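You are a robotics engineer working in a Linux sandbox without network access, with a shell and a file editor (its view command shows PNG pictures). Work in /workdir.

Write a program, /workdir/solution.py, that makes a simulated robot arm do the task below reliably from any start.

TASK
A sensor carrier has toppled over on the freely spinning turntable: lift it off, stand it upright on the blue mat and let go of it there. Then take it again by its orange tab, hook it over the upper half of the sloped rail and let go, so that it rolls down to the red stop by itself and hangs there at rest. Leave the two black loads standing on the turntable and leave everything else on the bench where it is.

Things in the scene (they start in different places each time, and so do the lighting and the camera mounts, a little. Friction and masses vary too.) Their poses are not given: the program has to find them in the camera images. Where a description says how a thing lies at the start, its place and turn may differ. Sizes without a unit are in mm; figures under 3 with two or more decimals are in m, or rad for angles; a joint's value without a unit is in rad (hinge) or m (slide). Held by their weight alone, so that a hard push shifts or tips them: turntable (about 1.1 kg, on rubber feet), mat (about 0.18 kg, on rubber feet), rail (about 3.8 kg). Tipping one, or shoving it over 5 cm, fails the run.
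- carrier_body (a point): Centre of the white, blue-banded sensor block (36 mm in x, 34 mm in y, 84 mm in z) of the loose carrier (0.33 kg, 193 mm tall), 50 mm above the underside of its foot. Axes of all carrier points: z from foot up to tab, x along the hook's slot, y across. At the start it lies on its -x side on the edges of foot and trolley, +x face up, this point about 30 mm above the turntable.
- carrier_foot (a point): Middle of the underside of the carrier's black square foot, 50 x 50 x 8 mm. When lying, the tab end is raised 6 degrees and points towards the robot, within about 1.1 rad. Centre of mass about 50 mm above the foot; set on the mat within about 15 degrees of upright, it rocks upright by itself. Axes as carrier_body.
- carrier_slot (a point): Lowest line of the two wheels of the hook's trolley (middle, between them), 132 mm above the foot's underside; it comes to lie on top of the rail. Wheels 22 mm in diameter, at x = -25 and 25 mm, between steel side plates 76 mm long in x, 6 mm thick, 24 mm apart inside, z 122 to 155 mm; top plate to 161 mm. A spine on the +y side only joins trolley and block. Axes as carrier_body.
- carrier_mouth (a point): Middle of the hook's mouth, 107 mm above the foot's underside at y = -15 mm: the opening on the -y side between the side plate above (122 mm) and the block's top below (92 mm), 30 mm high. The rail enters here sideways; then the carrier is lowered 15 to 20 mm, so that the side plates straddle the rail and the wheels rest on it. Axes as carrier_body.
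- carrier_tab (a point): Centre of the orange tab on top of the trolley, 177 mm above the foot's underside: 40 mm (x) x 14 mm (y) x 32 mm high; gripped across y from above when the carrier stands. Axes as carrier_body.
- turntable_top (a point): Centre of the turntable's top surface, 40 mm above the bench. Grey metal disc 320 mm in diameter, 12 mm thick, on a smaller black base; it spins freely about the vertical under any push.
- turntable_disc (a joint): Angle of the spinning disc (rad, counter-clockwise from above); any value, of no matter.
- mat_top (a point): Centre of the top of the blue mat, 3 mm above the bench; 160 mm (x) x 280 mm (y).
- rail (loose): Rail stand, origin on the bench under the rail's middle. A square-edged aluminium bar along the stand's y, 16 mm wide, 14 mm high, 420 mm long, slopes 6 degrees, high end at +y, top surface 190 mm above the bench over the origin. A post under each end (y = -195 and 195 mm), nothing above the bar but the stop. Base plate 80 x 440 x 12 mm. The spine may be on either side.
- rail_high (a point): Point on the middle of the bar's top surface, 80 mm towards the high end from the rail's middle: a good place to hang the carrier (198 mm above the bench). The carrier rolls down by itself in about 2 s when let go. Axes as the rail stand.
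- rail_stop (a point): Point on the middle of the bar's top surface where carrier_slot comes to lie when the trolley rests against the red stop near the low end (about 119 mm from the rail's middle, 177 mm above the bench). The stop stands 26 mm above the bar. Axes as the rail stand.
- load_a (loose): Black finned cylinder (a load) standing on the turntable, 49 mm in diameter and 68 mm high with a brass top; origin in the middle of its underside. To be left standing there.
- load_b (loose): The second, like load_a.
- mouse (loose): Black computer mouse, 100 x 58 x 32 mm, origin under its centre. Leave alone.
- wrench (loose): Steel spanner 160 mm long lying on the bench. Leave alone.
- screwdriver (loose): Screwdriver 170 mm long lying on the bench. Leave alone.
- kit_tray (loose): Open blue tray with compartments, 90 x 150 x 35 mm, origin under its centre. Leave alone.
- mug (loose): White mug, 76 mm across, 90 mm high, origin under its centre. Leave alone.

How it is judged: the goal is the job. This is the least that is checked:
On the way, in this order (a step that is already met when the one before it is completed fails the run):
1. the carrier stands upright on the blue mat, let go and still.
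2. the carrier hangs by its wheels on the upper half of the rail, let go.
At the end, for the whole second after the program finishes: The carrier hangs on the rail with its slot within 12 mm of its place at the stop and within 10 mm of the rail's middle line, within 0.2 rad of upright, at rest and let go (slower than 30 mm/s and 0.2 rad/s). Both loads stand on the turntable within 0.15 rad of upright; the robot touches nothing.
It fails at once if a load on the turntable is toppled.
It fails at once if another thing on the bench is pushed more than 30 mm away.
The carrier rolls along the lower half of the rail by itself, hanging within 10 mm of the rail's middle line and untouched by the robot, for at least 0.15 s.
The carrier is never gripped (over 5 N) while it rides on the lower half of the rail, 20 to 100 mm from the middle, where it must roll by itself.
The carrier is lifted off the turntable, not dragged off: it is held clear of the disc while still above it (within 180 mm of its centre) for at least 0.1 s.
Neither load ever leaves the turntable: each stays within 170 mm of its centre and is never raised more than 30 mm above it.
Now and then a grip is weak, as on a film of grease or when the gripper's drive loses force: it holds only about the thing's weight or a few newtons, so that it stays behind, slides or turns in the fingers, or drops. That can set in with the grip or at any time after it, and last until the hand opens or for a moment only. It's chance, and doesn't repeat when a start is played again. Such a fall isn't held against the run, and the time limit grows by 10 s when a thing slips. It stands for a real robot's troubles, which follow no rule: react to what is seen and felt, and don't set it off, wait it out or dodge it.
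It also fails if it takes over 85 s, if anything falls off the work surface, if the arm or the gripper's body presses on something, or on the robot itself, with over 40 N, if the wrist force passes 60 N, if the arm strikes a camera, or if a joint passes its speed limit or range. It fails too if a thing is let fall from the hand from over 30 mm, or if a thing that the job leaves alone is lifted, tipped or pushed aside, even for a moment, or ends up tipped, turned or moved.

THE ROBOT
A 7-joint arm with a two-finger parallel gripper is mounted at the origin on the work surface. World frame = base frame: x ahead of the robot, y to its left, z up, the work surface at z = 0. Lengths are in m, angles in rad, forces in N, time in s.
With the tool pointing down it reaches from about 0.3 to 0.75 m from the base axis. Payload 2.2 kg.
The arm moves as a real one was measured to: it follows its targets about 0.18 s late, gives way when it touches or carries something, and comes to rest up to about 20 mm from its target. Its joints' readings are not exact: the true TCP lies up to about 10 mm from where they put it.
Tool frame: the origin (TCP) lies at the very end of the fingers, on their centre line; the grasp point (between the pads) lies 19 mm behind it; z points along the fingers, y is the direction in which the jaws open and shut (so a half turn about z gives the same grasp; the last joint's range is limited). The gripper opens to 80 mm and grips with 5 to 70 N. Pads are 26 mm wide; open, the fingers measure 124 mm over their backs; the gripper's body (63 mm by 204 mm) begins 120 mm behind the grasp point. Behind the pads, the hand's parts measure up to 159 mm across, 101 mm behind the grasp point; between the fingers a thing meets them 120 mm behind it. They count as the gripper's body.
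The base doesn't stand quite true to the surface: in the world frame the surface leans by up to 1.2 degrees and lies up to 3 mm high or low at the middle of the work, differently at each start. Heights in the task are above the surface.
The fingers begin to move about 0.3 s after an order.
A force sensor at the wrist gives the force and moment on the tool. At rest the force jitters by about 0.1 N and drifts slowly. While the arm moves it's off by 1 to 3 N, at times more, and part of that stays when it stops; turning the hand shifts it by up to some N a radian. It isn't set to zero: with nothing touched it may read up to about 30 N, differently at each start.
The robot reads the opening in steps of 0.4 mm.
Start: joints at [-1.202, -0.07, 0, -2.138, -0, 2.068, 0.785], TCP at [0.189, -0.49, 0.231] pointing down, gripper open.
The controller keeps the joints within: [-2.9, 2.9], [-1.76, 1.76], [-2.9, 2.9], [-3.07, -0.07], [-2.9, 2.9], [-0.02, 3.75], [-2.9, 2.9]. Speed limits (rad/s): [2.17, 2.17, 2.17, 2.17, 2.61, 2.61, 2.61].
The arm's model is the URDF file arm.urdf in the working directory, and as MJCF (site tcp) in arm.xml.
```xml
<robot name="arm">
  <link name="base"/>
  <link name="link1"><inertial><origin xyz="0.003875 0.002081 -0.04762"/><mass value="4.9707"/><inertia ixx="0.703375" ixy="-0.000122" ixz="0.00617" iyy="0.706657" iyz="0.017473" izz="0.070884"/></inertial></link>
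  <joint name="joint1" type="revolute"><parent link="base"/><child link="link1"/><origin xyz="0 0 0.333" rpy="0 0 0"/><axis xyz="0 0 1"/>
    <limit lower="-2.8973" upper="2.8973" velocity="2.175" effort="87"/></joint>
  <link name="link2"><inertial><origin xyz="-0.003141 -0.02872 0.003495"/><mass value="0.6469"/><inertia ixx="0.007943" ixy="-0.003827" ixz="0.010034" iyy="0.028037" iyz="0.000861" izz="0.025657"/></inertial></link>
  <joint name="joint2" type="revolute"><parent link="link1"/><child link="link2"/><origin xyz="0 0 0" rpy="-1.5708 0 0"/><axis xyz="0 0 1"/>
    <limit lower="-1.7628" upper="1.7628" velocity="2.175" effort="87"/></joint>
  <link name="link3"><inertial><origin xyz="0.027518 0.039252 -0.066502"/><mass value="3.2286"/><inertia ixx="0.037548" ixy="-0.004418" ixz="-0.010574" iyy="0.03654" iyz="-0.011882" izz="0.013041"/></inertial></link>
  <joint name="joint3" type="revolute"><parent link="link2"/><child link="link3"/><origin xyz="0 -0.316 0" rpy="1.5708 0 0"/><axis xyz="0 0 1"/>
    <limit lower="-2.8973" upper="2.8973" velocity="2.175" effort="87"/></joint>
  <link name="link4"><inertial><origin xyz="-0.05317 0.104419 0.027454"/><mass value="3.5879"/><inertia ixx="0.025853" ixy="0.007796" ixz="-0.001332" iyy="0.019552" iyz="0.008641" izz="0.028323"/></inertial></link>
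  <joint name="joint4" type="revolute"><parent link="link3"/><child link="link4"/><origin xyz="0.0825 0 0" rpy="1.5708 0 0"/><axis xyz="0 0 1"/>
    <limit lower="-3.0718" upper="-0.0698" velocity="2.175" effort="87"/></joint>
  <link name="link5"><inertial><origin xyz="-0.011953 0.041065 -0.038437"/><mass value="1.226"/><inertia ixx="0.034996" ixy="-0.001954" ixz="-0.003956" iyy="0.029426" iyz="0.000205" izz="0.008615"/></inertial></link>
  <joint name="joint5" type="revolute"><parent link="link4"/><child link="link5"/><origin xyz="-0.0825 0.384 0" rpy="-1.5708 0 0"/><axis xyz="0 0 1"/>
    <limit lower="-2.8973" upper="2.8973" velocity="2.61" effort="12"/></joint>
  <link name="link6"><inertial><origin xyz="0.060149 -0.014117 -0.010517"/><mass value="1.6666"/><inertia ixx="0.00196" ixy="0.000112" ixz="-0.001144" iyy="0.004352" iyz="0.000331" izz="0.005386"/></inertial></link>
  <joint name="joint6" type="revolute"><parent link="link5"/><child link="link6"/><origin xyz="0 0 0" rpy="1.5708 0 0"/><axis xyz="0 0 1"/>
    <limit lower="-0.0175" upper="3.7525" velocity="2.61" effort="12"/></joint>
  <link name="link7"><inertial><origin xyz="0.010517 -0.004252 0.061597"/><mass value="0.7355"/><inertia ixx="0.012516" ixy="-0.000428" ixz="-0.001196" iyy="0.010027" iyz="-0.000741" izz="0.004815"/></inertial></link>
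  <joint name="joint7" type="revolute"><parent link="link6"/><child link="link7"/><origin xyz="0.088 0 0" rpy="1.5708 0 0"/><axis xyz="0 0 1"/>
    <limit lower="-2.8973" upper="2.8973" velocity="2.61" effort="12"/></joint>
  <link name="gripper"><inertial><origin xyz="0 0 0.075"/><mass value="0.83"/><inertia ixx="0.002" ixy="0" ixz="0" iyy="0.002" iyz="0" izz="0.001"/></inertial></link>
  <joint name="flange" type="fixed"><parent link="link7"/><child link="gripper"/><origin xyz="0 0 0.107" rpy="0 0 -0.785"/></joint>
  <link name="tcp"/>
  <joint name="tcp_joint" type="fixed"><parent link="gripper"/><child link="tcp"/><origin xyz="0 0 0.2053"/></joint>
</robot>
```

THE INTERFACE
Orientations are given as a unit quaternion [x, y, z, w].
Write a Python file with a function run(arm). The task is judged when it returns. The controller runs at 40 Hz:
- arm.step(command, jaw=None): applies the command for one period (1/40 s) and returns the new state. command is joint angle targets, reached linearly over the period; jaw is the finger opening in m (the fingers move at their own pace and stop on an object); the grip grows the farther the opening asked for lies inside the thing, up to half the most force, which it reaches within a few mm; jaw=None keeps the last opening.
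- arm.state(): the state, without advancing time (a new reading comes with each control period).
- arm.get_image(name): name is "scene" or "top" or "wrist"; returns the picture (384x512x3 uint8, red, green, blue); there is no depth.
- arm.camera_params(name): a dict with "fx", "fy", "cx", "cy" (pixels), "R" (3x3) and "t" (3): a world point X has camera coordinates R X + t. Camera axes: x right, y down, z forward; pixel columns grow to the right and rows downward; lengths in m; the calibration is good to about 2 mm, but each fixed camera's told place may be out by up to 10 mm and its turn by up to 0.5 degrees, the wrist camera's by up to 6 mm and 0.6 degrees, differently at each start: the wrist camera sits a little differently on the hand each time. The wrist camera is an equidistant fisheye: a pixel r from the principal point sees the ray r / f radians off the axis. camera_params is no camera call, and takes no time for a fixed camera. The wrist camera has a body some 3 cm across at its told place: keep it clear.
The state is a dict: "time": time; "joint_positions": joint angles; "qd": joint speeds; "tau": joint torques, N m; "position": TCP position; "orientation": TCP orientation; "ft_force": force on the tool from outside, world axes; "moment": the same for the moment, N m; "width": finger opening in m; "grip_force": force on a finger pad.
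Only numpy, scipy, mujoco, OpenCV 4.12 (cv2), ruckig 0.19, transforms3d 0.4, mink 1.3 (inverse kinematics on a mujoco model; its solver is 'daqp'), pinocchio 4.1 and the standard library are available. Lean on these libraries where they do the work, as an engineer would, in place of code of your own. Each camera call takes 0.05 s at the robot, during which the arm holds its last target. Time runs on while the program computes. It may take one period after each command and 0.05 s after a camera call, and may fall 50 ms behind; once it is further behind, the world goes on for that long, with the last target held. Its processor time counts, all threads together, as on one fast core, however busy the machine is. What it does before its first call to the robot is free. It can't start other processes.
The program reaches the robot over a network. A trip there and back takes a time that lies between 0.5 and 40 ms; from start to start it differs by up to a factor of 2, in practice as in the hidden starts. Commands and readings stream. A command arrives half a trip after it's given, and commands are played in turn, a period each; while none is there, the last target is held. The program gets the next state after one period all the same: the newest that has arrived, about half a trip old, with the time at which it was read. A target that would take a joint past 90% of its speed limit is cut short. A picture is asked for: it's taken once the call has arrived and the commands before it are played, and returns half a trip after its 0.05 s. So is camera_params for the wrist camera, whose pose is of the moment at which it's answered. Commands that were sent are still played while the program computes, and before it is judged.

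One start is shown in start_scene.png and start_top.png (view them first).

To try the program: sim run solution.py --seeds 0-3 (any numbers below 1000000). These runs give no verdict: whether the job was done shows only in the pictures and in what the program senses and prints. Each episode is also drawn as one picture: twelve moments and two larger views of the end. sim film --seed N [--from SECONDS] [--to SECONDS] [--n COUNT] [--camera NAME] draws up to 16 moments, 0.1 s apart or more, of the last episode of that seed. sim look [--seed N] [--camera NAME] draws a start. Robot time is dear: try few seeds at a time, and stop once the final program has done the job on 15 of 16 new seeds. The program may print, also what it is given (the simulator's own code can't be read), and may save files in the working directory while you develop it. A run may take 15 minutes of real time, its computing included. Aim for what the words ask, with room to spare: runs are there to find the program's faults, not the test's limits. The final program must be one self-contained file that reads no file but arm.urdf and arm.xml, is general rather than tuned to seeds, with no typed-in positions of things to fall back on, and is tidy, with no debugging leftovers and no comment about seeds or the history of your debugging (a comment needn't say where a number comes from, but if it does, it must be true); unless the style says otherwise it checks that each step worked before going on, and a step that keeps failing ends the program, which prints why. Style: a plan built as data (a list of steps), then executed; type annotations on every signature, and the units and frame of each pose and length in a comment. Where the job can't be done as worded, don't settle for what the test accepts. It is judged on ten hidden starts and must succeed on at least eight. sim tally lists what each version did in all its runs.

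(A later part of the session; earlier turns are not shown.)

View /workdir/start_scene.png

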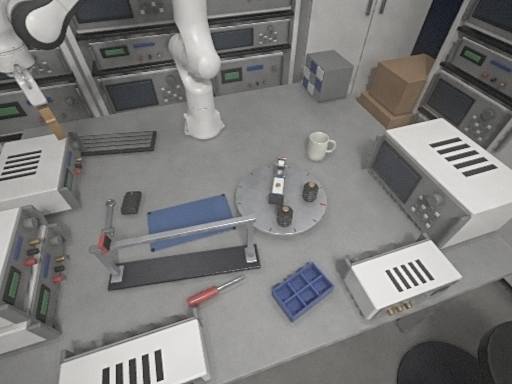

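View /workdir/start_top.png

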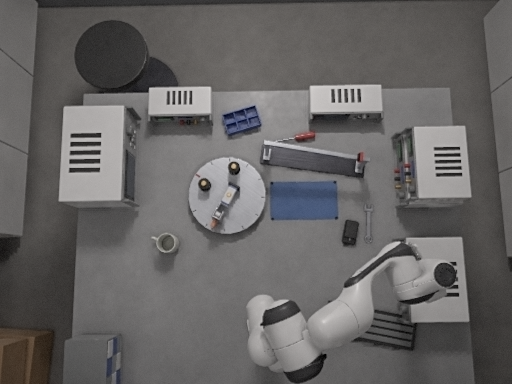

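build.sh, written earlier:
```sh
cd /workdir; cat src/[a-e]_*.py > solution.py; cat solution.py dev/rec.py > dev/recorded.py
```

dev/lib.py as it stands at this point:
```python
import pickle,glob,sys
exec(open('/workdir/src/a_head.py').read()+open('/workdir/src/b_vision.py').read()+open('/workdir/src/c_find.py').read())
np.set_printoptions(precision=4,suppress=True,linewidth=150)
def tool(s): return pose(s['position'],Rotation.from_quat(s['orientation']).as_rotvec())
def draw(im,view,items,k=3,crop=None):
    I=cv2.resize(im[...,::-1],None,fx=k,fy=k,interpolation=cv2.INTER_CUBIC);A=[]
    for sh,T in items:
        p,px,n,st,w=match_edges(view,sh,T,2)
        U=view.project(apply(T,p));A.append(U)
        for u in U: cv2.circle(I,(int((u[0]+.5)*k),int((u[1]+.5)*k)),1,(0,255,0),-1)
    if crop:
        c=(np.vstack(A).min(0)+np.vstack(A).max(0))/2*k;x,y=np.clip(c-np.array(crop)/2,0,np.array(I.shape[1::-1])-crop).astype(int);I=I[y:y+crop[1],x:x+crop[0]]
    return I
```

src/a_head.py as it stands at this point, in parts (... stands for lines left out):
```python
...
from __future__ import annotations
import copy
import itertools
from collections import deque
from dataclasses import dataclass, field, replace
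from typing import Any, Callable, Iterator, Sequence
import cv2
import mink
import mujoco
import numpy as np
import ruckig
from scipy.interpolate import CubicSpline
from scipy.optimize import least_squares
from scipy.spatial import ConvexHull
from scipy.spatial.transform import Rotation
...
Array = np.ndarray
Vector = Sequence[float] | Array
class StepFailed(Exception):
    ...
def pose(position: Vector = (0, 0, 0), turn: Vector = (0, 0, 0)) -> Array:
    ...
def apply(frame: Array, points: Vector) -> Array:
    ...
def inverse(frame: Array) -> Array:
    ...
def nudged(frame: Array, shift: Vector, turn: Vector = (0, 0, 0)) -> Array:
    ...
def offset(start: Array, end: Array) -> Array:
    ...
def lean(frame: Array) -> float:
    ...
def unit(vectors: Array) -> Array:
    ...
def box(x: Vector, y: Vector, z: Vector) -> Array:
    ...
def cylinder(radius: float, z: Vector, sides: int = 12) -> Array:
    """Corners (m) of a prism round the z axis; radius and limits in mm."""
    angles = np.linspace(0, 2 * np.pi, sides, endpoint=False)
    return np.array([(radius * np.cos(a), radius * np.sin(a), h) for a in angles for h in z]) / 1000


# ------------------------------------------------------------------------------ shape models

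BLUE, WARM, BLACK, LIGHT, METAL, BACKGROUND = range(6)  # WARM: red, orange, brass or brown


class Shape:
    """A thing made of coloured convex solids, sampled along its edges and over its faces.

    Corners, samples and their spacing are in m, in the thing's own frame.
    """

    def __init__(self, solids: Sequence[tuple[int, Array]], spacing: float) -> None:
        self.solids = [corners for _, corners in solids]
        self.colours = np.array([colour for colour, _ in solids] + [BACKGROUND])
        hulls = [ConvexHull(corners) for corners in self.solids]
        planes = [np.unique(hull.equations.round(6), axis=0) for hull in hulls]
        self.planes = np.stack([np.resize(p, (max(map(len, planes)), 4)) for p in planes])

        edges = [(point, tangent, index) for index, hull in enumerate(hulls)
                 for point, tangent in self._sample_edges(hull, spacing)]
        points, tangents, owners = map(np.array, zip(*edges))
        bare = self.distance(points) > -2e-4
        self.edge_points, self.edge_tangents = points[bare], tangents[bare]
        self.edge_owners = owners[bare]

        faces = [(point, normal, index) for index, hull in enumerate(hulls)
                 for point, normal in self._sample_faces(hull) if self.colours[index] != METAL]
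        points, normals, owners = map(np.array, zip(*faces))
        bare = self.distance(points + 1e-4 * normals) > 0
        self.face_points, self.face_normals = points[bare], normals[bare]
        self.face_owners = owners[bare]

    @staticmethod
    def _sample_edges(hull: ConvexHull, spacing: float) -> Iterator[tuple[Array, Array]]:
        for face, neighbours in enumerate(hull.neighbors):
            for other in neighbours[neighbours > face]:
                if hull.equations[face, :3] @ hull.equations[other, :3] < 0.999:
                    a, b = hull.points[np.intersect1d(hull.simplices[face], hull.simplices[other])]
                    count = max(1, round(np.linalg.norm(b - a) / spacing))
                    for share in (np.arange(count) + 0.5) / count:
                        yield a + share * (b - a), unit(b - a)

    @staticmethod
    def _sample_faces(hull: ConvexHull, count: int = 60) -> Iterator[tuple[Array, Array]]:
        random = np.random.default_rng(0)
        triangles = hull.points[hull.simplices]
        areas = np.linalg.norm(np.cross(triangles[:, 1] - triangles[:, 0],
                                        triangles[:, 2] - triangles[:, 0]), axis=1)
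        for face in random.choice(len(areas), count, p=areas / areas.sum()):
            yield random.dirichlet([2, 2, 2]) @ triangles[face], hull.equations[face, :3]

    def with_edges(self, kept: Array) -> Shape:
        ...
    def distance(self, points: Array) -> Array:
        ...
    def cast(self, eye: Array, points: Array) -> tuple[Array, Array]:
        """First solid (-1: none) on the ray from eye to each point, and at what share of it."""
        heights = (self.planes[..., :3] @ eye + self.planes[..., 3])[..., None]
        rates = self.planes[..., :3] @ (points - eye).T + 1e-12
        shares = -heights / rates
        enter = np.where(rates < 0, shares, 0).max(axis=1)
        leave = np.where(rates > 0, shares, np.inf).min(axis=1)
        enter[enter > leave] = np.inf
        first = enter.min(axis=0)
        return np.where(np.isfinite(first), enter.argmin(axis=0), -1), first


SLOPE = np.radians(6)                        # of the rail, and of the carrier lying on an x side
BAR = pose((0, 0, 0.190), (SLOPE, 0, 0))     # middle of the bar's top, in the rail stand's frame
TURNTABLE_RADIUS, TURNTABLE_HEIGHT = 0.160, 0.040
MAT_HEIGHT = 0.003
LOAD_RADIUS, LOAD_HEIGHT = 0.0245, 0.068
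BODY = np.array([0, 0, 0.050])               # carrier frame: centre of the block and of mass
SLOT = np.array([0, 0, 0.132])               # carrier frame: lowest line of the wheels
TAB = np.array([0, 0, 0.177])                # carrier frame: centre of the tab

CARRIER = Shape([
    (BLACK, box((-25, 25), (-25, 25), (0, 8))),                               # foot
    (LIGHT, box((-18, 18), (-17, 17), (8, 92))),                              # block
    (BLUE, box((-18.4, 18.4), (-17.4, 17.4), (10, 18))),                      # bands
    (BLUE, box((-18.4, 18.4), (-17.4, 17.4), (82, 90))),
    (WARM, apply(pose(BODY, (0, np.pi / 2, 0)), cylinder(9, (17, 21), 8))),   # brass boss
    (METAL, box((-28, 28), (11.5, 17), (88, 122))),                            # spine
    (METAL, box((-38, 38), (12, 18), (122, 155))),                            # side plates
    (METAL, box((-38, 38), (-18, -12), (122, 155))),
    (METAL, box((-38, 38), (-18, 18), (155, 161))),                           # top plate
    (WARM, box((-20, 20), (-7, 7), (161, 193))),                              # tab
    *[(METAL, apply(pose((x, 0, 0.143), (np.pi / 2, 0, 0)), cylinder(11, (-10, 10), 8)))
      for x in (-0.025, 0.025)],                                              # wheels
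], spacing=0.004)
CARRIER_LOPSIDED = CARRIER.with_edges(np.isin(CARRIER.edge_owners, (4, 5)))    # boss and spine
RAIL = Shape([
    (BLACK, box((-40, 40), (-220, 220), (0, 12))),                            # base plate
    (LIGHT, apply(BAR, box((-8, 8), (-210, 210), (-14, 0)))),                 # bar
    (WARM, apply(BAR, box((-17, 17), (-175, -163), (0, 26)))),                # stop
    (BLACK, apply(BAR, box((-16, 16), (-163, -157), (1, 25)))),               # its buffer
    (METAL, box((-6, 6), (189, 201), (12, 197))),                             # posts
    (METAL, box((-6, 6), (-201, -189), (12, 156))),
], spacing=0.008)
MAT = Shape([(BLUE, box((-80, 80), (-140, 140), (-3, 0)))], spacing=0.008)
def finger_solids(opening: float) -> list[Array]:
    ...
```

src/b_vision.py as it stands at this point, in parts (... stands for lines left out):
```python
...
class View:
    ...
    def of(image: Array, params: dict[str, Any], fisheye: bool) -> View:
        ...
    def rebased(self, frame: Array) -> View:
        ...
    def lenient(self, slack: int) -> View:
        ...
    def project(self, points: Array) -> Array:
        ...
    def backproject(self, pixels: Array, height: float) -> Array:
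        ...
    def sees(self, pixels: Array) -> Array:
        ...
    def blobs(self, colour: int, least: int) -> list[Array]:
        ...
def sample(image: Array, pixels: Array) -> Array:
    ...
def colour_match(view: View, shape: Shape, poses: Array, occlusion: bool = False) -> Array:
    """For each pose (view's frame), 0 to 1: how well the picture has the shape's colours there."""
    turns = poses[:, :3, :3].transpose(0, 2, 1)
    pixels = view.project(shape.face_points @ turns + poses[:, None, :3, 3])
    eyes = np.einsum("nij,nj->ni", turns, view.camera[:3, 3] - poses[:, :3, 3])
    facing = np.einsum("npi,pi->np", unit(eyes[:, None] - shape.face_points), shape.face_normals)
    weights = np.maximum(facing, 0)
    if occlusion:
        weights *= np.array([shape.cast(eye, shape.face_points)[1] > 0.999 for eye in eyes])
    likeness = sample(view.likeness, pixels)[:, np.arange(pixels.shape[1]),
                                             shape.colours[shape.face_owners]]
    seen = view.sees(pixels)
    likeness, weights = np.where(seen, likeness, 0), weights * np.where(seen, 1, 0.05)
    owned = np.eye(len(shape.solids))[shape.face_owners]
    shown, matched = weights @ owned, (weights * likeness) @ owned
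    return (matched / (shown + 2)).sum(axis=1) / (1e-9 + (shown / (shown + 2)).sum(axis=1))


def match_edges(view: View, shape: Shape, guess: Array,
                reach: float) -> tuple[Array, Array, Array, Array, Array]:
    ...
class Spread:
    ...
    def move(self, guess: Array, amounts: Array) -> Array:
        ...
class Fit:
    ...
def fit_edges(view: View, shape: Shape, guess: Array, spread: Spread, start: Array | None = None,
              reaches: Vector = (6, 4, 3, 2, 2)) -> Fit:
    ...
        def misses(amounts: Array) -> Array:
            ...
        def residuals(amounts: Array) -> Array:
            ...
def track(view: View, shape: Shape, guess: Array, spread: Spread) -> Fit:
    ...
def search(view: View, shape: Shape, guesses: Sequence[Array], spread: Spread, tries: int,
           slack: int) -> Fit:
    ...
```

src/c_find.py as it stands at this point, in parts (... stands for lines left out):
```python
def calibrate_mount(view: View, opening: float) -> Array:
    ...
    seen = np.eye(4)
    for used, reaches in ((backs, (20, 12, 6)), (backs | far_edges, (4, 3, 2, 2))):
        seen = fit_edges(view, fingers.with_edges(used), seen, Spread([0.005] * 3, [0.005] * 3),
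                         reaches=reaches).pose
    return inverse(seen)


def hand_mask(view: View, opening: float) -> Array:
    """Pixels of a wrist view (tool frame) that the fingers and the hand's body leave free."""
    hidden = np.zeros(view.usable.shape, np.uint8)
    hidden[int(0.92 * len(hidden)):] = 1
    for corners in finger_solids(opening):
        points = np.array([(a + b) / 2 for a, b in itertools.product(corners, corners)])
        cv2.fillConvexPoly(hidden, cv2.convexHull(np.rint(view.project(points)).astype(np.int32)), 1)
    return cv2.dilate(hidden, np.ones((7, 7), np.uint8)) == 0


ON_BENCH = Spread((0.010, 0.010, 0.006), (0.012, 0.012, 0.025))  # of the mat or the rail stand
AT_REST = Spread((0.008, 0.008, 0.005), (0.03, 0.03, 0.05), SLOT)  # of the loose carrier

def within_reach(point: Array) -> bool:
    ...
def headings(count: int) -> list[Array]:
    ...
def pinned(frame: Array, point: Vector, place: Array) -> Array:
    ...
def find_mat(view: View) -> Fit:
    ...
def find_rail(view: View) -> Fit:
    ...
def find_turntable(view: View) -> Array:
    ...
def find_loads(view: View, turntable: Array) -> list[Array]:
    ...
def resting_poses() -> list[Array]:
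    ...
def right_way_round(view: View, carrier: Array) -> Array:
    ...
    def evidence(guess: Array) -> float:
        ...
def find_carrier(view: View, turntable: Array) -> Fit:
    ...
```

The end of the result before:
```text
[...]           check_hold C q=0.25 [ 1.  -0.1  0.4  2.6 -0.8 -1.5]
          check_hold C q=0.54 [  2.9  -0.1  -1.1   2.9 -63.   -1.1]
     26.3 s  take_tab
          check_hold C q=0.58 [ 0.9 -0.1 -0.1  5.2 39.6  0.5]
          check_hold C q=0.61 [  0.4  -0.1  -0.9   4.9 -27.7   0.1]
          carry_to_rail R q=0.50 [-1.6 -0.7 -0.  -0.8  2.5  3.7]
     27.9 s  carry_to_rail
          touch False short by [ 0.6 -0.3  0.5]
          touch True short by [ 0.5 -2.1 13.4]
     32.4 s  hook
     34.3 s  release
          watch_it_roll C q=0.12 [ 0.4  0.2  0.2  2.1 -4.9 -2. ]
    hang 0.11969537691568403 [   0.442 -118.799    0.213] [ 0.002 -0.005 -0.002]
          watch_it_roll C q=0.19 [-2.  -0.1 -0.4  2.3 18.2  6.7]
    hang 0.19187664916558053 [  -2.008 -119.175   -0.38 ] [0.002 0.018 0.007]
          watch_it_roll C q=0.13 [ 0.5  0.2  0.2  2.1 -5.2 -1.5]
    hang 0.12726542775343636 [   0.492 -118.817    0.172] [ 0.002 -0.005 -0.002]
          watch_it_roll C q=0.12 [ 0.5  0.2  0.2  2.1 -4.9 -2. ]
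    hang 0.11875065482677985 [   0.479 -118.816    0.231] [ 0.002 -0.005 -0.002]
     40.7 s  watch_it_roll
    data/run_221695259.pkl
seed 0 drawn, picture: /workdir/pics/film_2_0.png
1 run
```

```bash
cd /workdir; cat > dev/show.py <<'E'
import sys,pickle,glob,os
exec(open('/workdir/solution.py').read())
exec('def tool'+open('/workdir/dev/lib.py').read().split('def tool')[1])
np.set_printoptions(precision=3,suppress=True,linewidth=150)
def load(f):
    return pickle.load(open(f,'rb'))
def getview(R,fit):
    n,im,c,s=R['shots'][fit[0]];v=View.of(im,c,n=='wrist')
    if n=='wrist':
        first=[f for f in R['fits'] if R['shots'][f[0]][0]=='wrist'][0];n0,i0,c0,s0=R['shots'][first[0]]
        M=inverse(tool(s0))@first[3]@inverse(inverse(tool(s0))@View.of(i0,c0,True).camera)
        l=v.rebased(tool(s));v=replace(v,usable=hand_mask(replace(l,camera=M@l.camera),s['width']))
    return replace(v,camera=fit[3])
SH=dict(C=CARRIER,R=RAIL,M=MAT)
if __name__=='__main__':
    R=load(sys.argv[1] if sys.argv[1]!='-' else max(glob.glob('data/run*'),key=os.path.getmtime));out=[]
    idx=[int(a) for a in sys.argv[2:]] or range(len(R['fits']))
    big=len(idx)<=6
    for i in idx:
        f=R['fits'][i];v=getview(R,f);im=R['shots'][f[0]][1]
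        try: I=draw(im,v,[(SH[f[2]],f[4])],4 if big and f[2]=='C' else 2,(900,700) if big else (480,440))
        except Exception: I=cv2.resize(im[...,::-1],(900,700) if big else (480,440))
        cv2.putText(I,f"{i} {f[1]} {f[5]:.2f} t={R['shots'][f[0]][3]['time']:.1f}",(5,20),0,.6,(0,255,255),2);out.append(I)
    n=2 if big else 4
    while len(out)%n: out.append(out[0]*0)
    cv2.imwrite('m.png',np.vstack([np.hstack(out[i:i+n]) for i in range(0,len(out),n)]))
E
python dev/show.py - 3 4 5 7 9 11 12 13 14 15 17 18 19 20 21 22
```

View /workdir/pics/film_2_0.png

View /workdir/m.png

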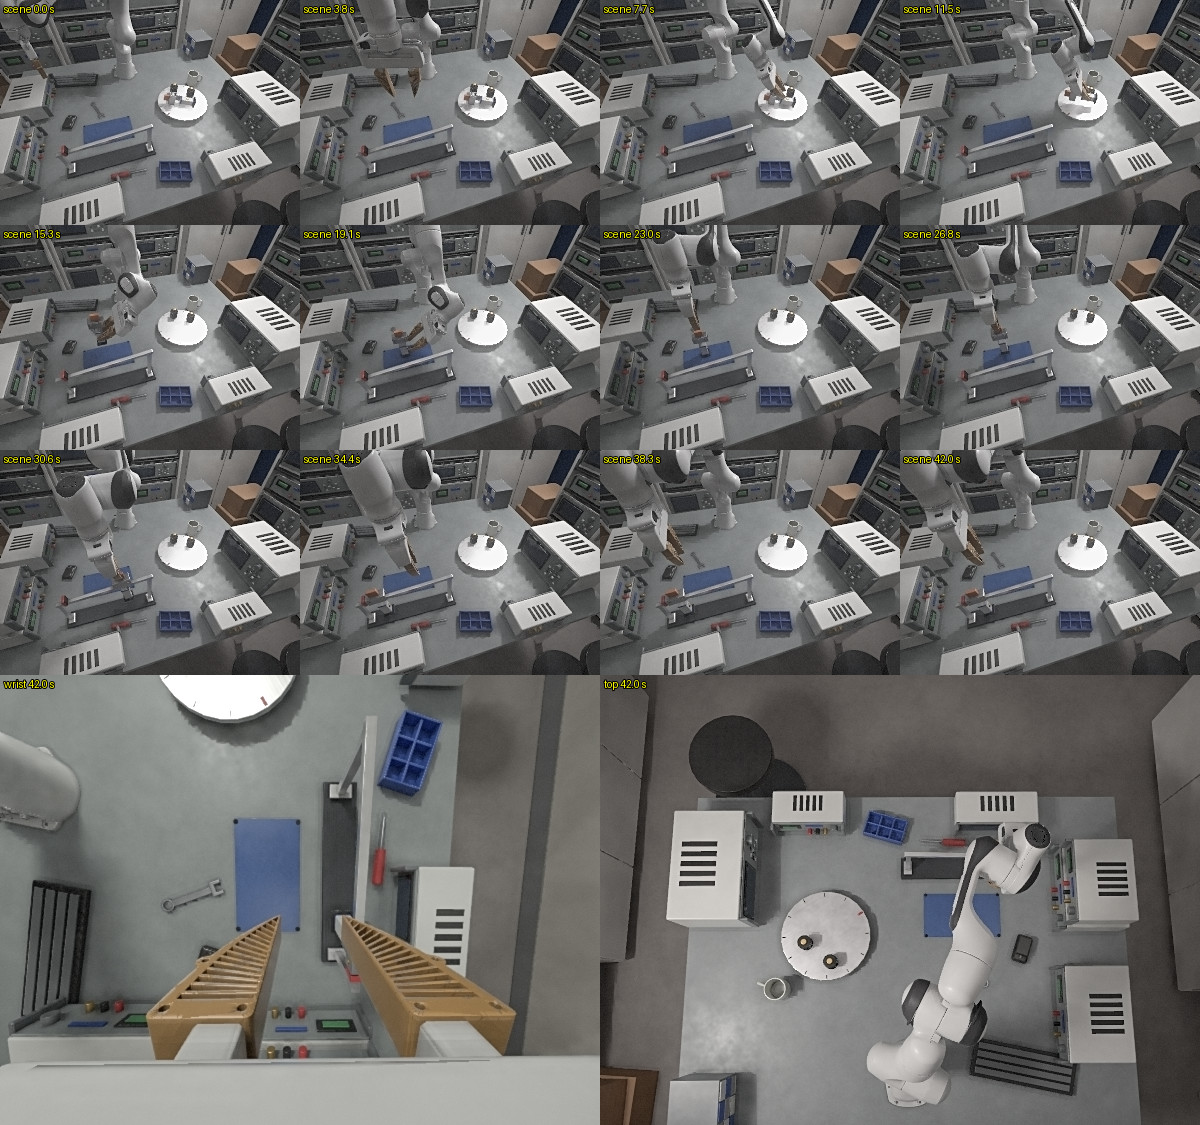

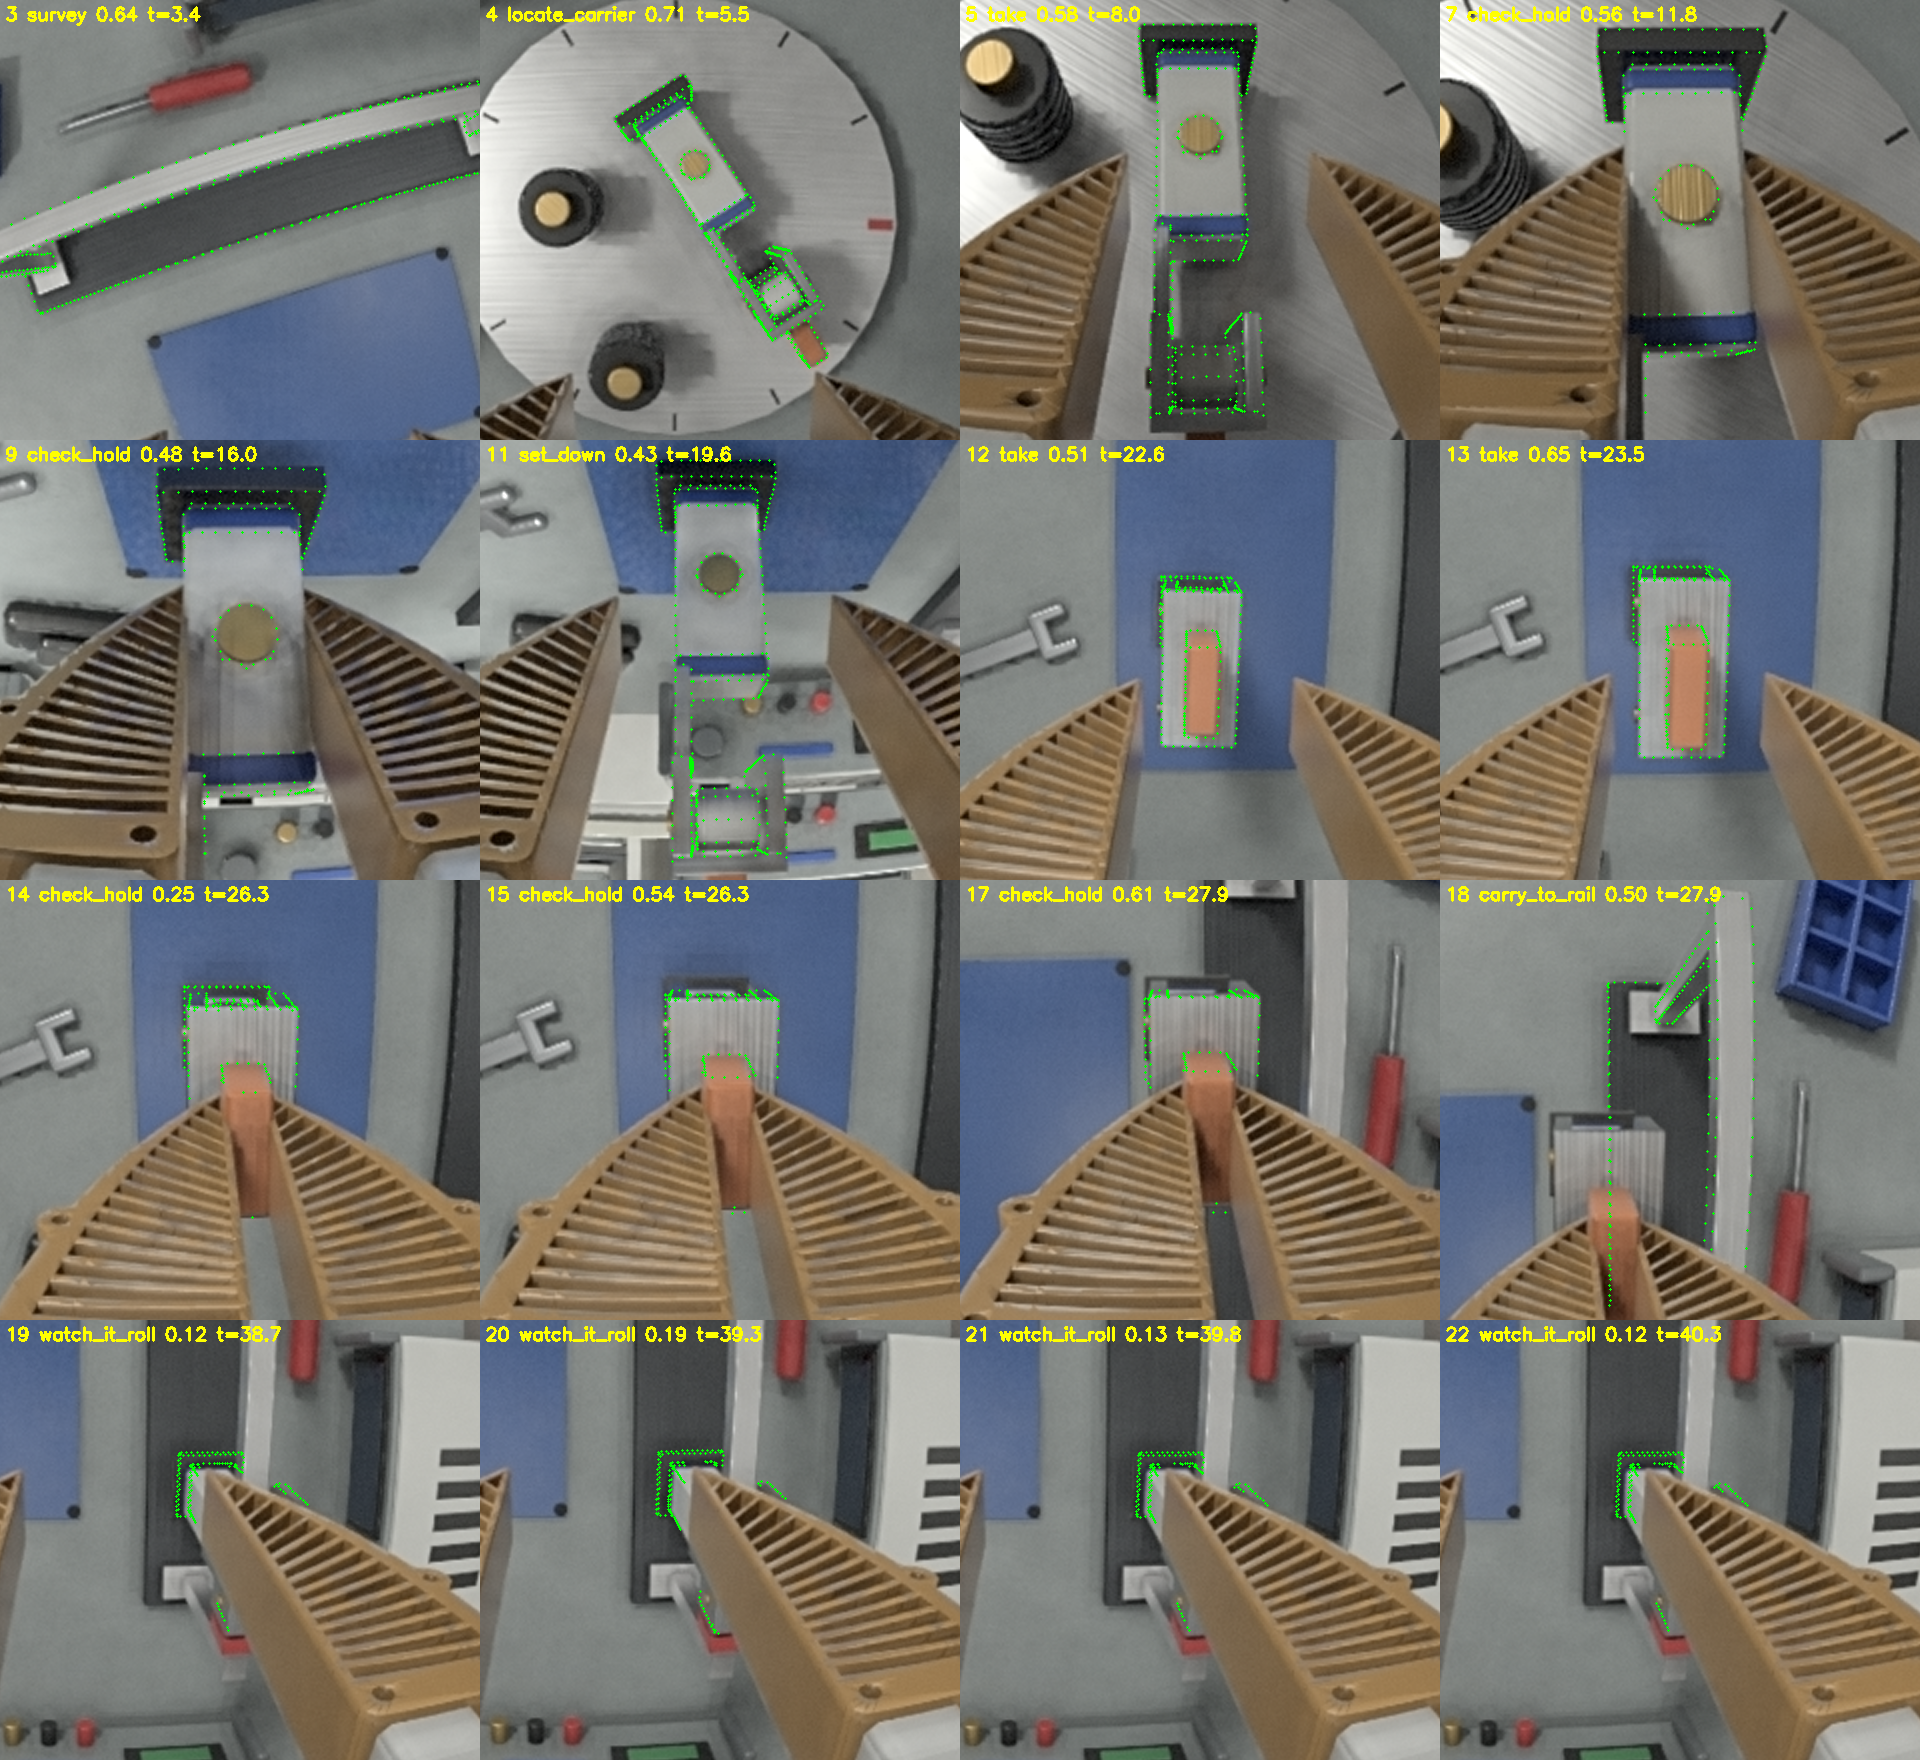

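```bash
cd /workdir; python - <<'E'
s=open('src/a_head.py').read()
s=s.replace('''        self.face_owners = owners[bare]
''','''        self.face_owners = owners[bare]
        self.face_areas = np.array([hull.area / self.FACE_SAMPLES for hull in hulls])[owners[bare]]
''')
s=s.replace('''    """

    def __init__(self, solids''','''    """
    FACE_SAMPLES = 60  # per solid

    def __init__(self, solids''')
s=s.replace("def _sample_faces(hull: ConvexHull, count: int = 60)","def _sample_faces(hull: ConvexHull)").replace("random.choice(len(areas), count,","random.choice(len(areas), Shape.FACE_SAMPLES,")
s=s.replace("], spacing=0.004)","], spacing=0.0035)")
open('src/a_head.py','w').write(s)
s=open('src/b_vision.py').read()
s=s.replace('''    facing = np.einsum("npi,pi->np", unit(eyes[:, None] - shape.face_points), shape.face_normals)
    weights = np.maximum(facing, 0)
''','''    sights = eyes[:, None] - shape.face_points
    facing = np.einsum("npi,pi->np", sights, shape.face_normals).clip(min=0)
    weights = facing * shape.face_areas * view.focal.prod() / np.linalg.norm(sights, axis=2) ** 3
''')
s=s.replace("np.where(seen, 1, 0.05)","np.where(seen, 1, 0.02)")
s=s.replace('''    shown, matched = weights @ owned, (weights * likeness) @ owned
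    return (matched / (shown + 2)).sum(axis=1) / (1e-9 + (shown / (shown + 2)).sum(axis=1))
''','''    shown, matched = weights @ owned, (weights * likeness) @ owned  # px^2 of each solid
    return (matched / (shown + 80)).sum(axis=1) / (0.1 + (shown / (shown + 80)).sum(axis=1))
''')
open('src/b_vision.py','w').write(s)
s=open('src/c_find.py').read()
s=s.replace('''    for corners in finger_solids(opening):
        points = np.array([(a + b) / 2 for a, b in itertools.product(corners, corners)])
        cv2.fillConvexPoly(hidden, cv2.convexHull(np.rint(view.project(points)).astype(np.int32)), 1)
    return cv2.dilate(hidden, np.ones((7, 7), np.uint8)) == 0
''','''    for corners in finger_solids(opening):
        pad = corners.copy()
        pad[:, 1] = corners[0, 1]
        corners = np.vstack([corners, pad])
        depths = np.unique(corners[:, 2])
        for near, far in zip(depths, depths[1:]):  # in slices, as the fisheye bends long edges
            cover(hidden, view.project(corners[np.isin(corners[:, 2], (near, far))]))
    return hidden == 0
''')
s=s.replace('''def hand_mask''','''def cover(mask: Array, pixels: Array) -> None:
    """Set a mask to 1 over the convex hull of pixels and a rim round it."""
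    hull = cv2.convexHull(np.rint(pixels).astype(np.int32))
    cv2.fillConvexPoly(mask, hull, 1)
    cv2.polylines(mask, [hull], isClosed=True, color=1, thickness=5)


def hand_mask''')
open('src/c_find.py','w').write(s)
E
sh build.sh; cat > dev/refit.py <<'E'
import sys; A=sys.argv[1:]; __name__='x'; exec(open('/workdir/dev/show.py').read())
for fn in A:
  R=load(fn);print(fn)
  for i,f in enumerate(R['fits']):
    if f[6] is None: continue
    v=getview(R,f);sp=Spread(**f[7]);g=track(v,SH[f[2]],f[6],sp)
    print(i,f[1],f[2],'q %.2f -> %.2f'%(f[5],g.quality),'col %.2f'%colour_match(v,SH[f[2]],g.pose[None],True)[0],np.r_[apply(g.pose,sp.pivot)-apply(f[6],sp.pivot),offset(f[6],g.pose)[3:]].round(4)*1000)
E
python dev/refit.py data/run_221695259.pkl
cat > dev/plot.py <<'E'
import sys; A=sys.argv[1:]; __name__='x'; exec(open('/workdir/dev/show.py').read())
R=load(A[0]);L=R['log'];K=Kinematics();t=np.array([l[2]['time'] for l in L]);t0,t1=(float(A[1]),float(A[2])) if len(A)>1 else (0,t[-1])
F=np.array([l[2]['ft_force'] for l in L]);F-=F[0]
P=np.array([l[2]['position'] for l in L]);T=np.array([K.tool(l[3])[:3,3] for l in L]);E=(P-np.roll(T,4,0))*1000
rows=[('force',F,-10,10),('err mm',E,-10,10),('width/grip',np.array([[l[2]['width']*1000,l[2]['grip_force']] for l in L]),0,82),('z',P[:,2:]*1000,0,400)]
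I=np.full((1040,1800,3),255,np.uint8)
for k,(n,Y,a,b) in enumerate(rows):
    for y in np.linspace(a,b,5): yy=int(k*260+250-(y-a)/(b-a)*240);cv2.line(I,(0,yy),(1800,yy),(220,)*3);cv2.putText(I,f'{y:.0f}',(0,yy),0,.4,0)
    for j in range(Y.shape[1]): cv2.polylines(I,[np.c_[(t-t0)/(t1-t0)*1800,k*260+250-(Y[:,j].clip(a,b)-a)/(b-a)*240].astype(np.int32)],False,[(0,0,255),(0,160,0),(255,0,0)][j])
    cv2.putText(I,n,(40,k*260+25),0,.6,0)
for s in range(int(t0),int(t1)+1,2): cv2.putText(I,str(s),(int((s-t0)/(t1-t0)*1800),1038),0,.4,0)
cv2.imwrite('m2.png',I)
E
python dev/plot.py data/run_221695259.pkl
```

View /workdir/m2.png

```text
Traceback (most recent call last):
  File "/workdir/dev/refit.py", line 1, in <module>
    import sys; A=sys.argv[1:]; __name__='x'; exec(open('/workdir/dev/show.py').read())
                                              ~~~~^^^^^^^^^^^^^^^^^^^^^^^^^^^^^^^^^^^^^
  File "<string>", line 2, in <module>
  File "<string>", line 210, in <module>
AttributeError: 'NoneType' object has no attribute '__dict__'. Did you mean: '__dir__'?
Traceback (most recent call last):
  File "/workdir/dev/plot.py", line 1, in <module>
    import sys; A=sys.argv[1:]; __name__='x'; exec(open('/workdir/dev/show.py').read())
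                                              ~~~~^^^^^^^^^^^^^^^^^^^^^^^^^^^^^^^^^^^^^
  File "<string>", line 2, in <module>
  File "<string>", line 210, in <module>
AttributeError: 'NoneType' object has no attribute '__dict__'. Did you mean: '__dir__'?
```

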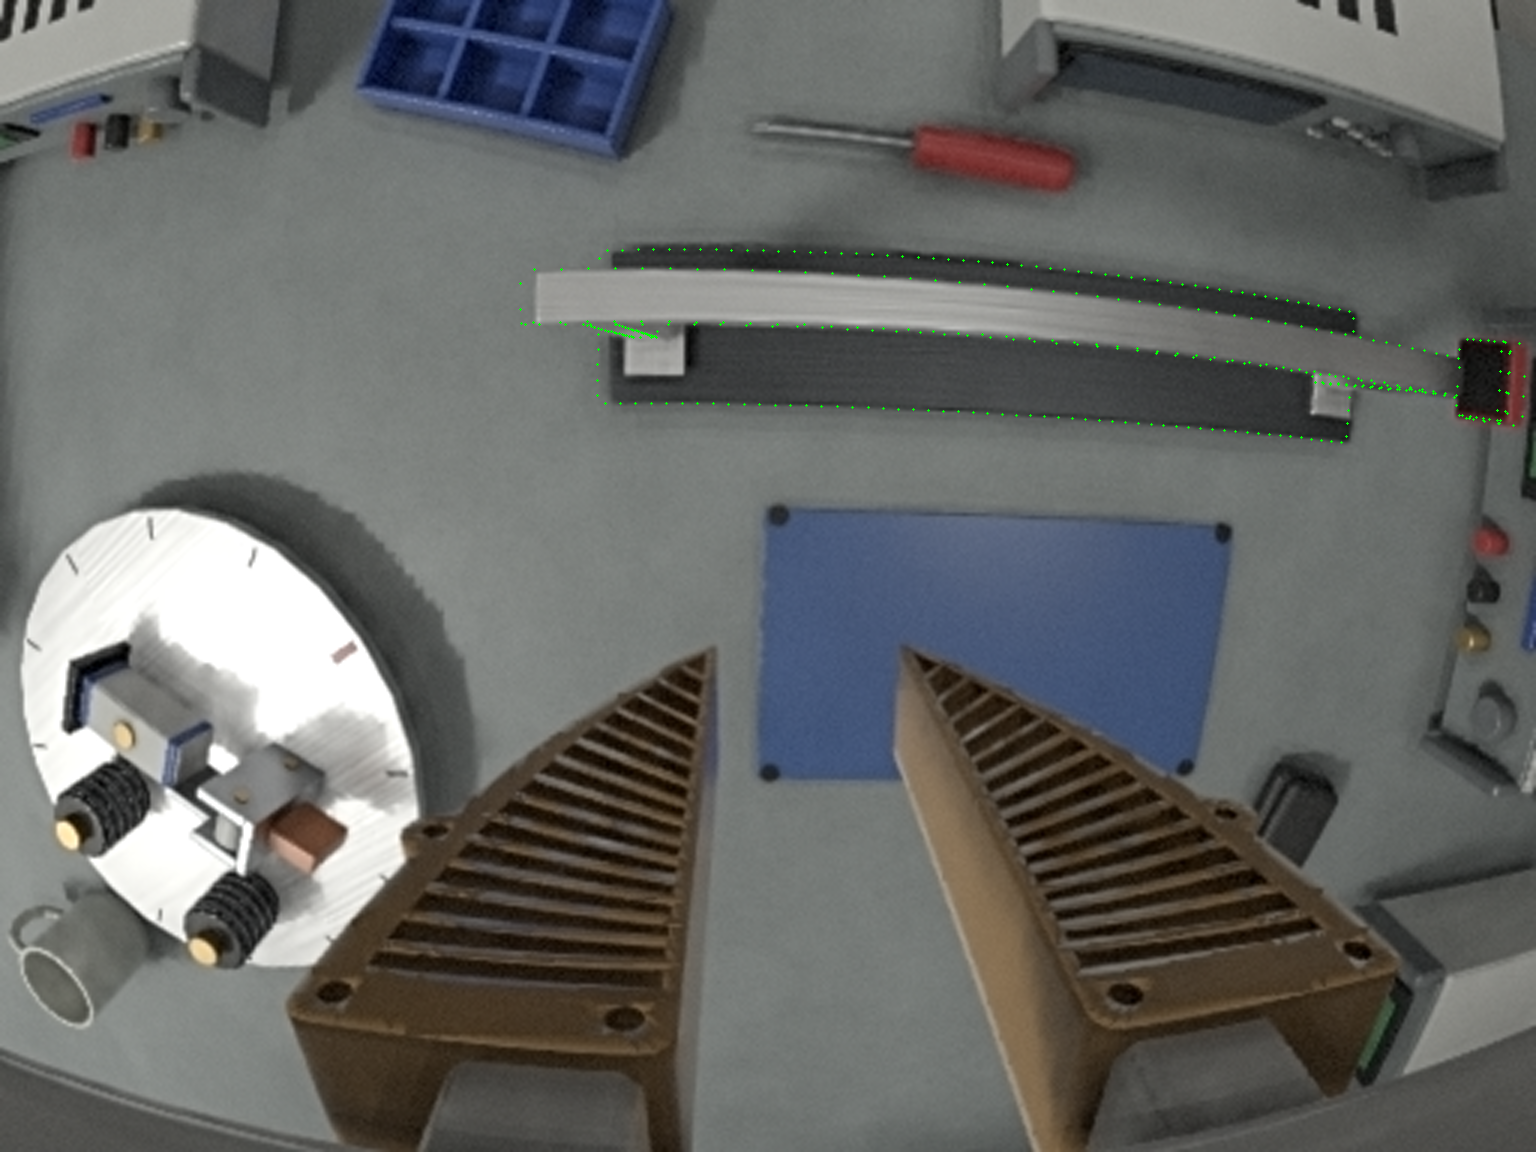

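```bash
cd /workdir; sed -i '/^from __future__/,+1d' src/a_head.py; sed -i 's/-> Shape:/-> "Shape":/; s/-> View:/-> "View":/' src/a_head.py src/b_vision.py; sh build.sh; python dev/refit.py data/run_221695259.pkl; python dev/plot.py data/run_221695259.pkl
```

View /workdir/m2.png

```text
data/run_221695259.pkl
3 survey R q 0.64 -> 0.62 col 0.88 [ 0.3  1.  -3.6 -4.8  8.3  3.4]
5 take C q 0.58 -> 0.56 col 0.80 [-6.1  4.  -1.8  0.2  7.6 13.4]
6 take C q 0.61 -> 0.58 col 0.84 [ 0.   0.9  0.2  1.6 -0.7 -4.5]
7 check_hold C q 0.56 -> 0.55 col 0.82 [ 0.3 -0.3 -0.3  0.8  2.1 -2.7]
8 check_hold C q 0.58 -> 0.57 col 0.83 [ 0.6 -0.3 -0.8  1.2 -3.1 -3.3]
9 check_hold C q 0.48 -> 0.47 col 0.70 [ 0.2 -0.2 -0.2  0.4  2.1 -1. ]
10 check_hold C q 0.50 -> 0.51 col 0.73 [  0.5  -0.2  -1.1   0.4 -16.4  -1.3]
11 set_down C q 0.43 -> 0.44 col 0.68 [-1.  -0.3 -1.1  3.5 -0.3  3.7]
12 take C q 0.51 -> 0.51 col 0.85 [ -7.   -7.8  -2.5 -12.4  -1.  -14.8]
13 take C q 0.65 -> 0.61 col 0.86 [ 0.2  1.  -1.8 -8.5  1.9  0.3]
14 check_hold C q 0.25 -> 0.35 col 0.65 [ 1.  -0.1  0.4  4.2 -0.3 -1.3]
15 check_hold C q 0.54 -> 0.35 col 0.64 [ 0.8 -0.1  1.5  3.9 -0.7 -1.2]
16 check_hold C q 0.58 -> 0.53 col 0.81 [-0.  -0.1 -0.2  5.5 -7.   0.2]
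17 check_hold C q 0.61 -> 0.60 col 0.88 [  0.2  -0.1  -0.7   5.1 -25.1   0.1]
18 carry_to_rail R q 0.50 -> 0.42 col 0.72 [-1.7 -0.7  0.1 -1.   2.4  3.4]
19 watch_it_roll C q 0.12 -> 0.15 col 0.51 [ 0.2 -0.4  0.3  3.4 -6.8 -3.9]
20 watch_it_roll C q 0.19 -> 0.14 col 0.46 [  0.1  -2.1   0.4 -16.2  -8.1  -3. ]
21 watch_it_roll C q 0.13 -> 0.16 col 0.52 [ 0.2 -0.3  0.3  7.  -6.4 -2.8]
22 watch_it_roll C q 0.12 -> 0.24 col 0.70 [-2.1 -0.5 -0.5  1.8 15.   9.4]
```

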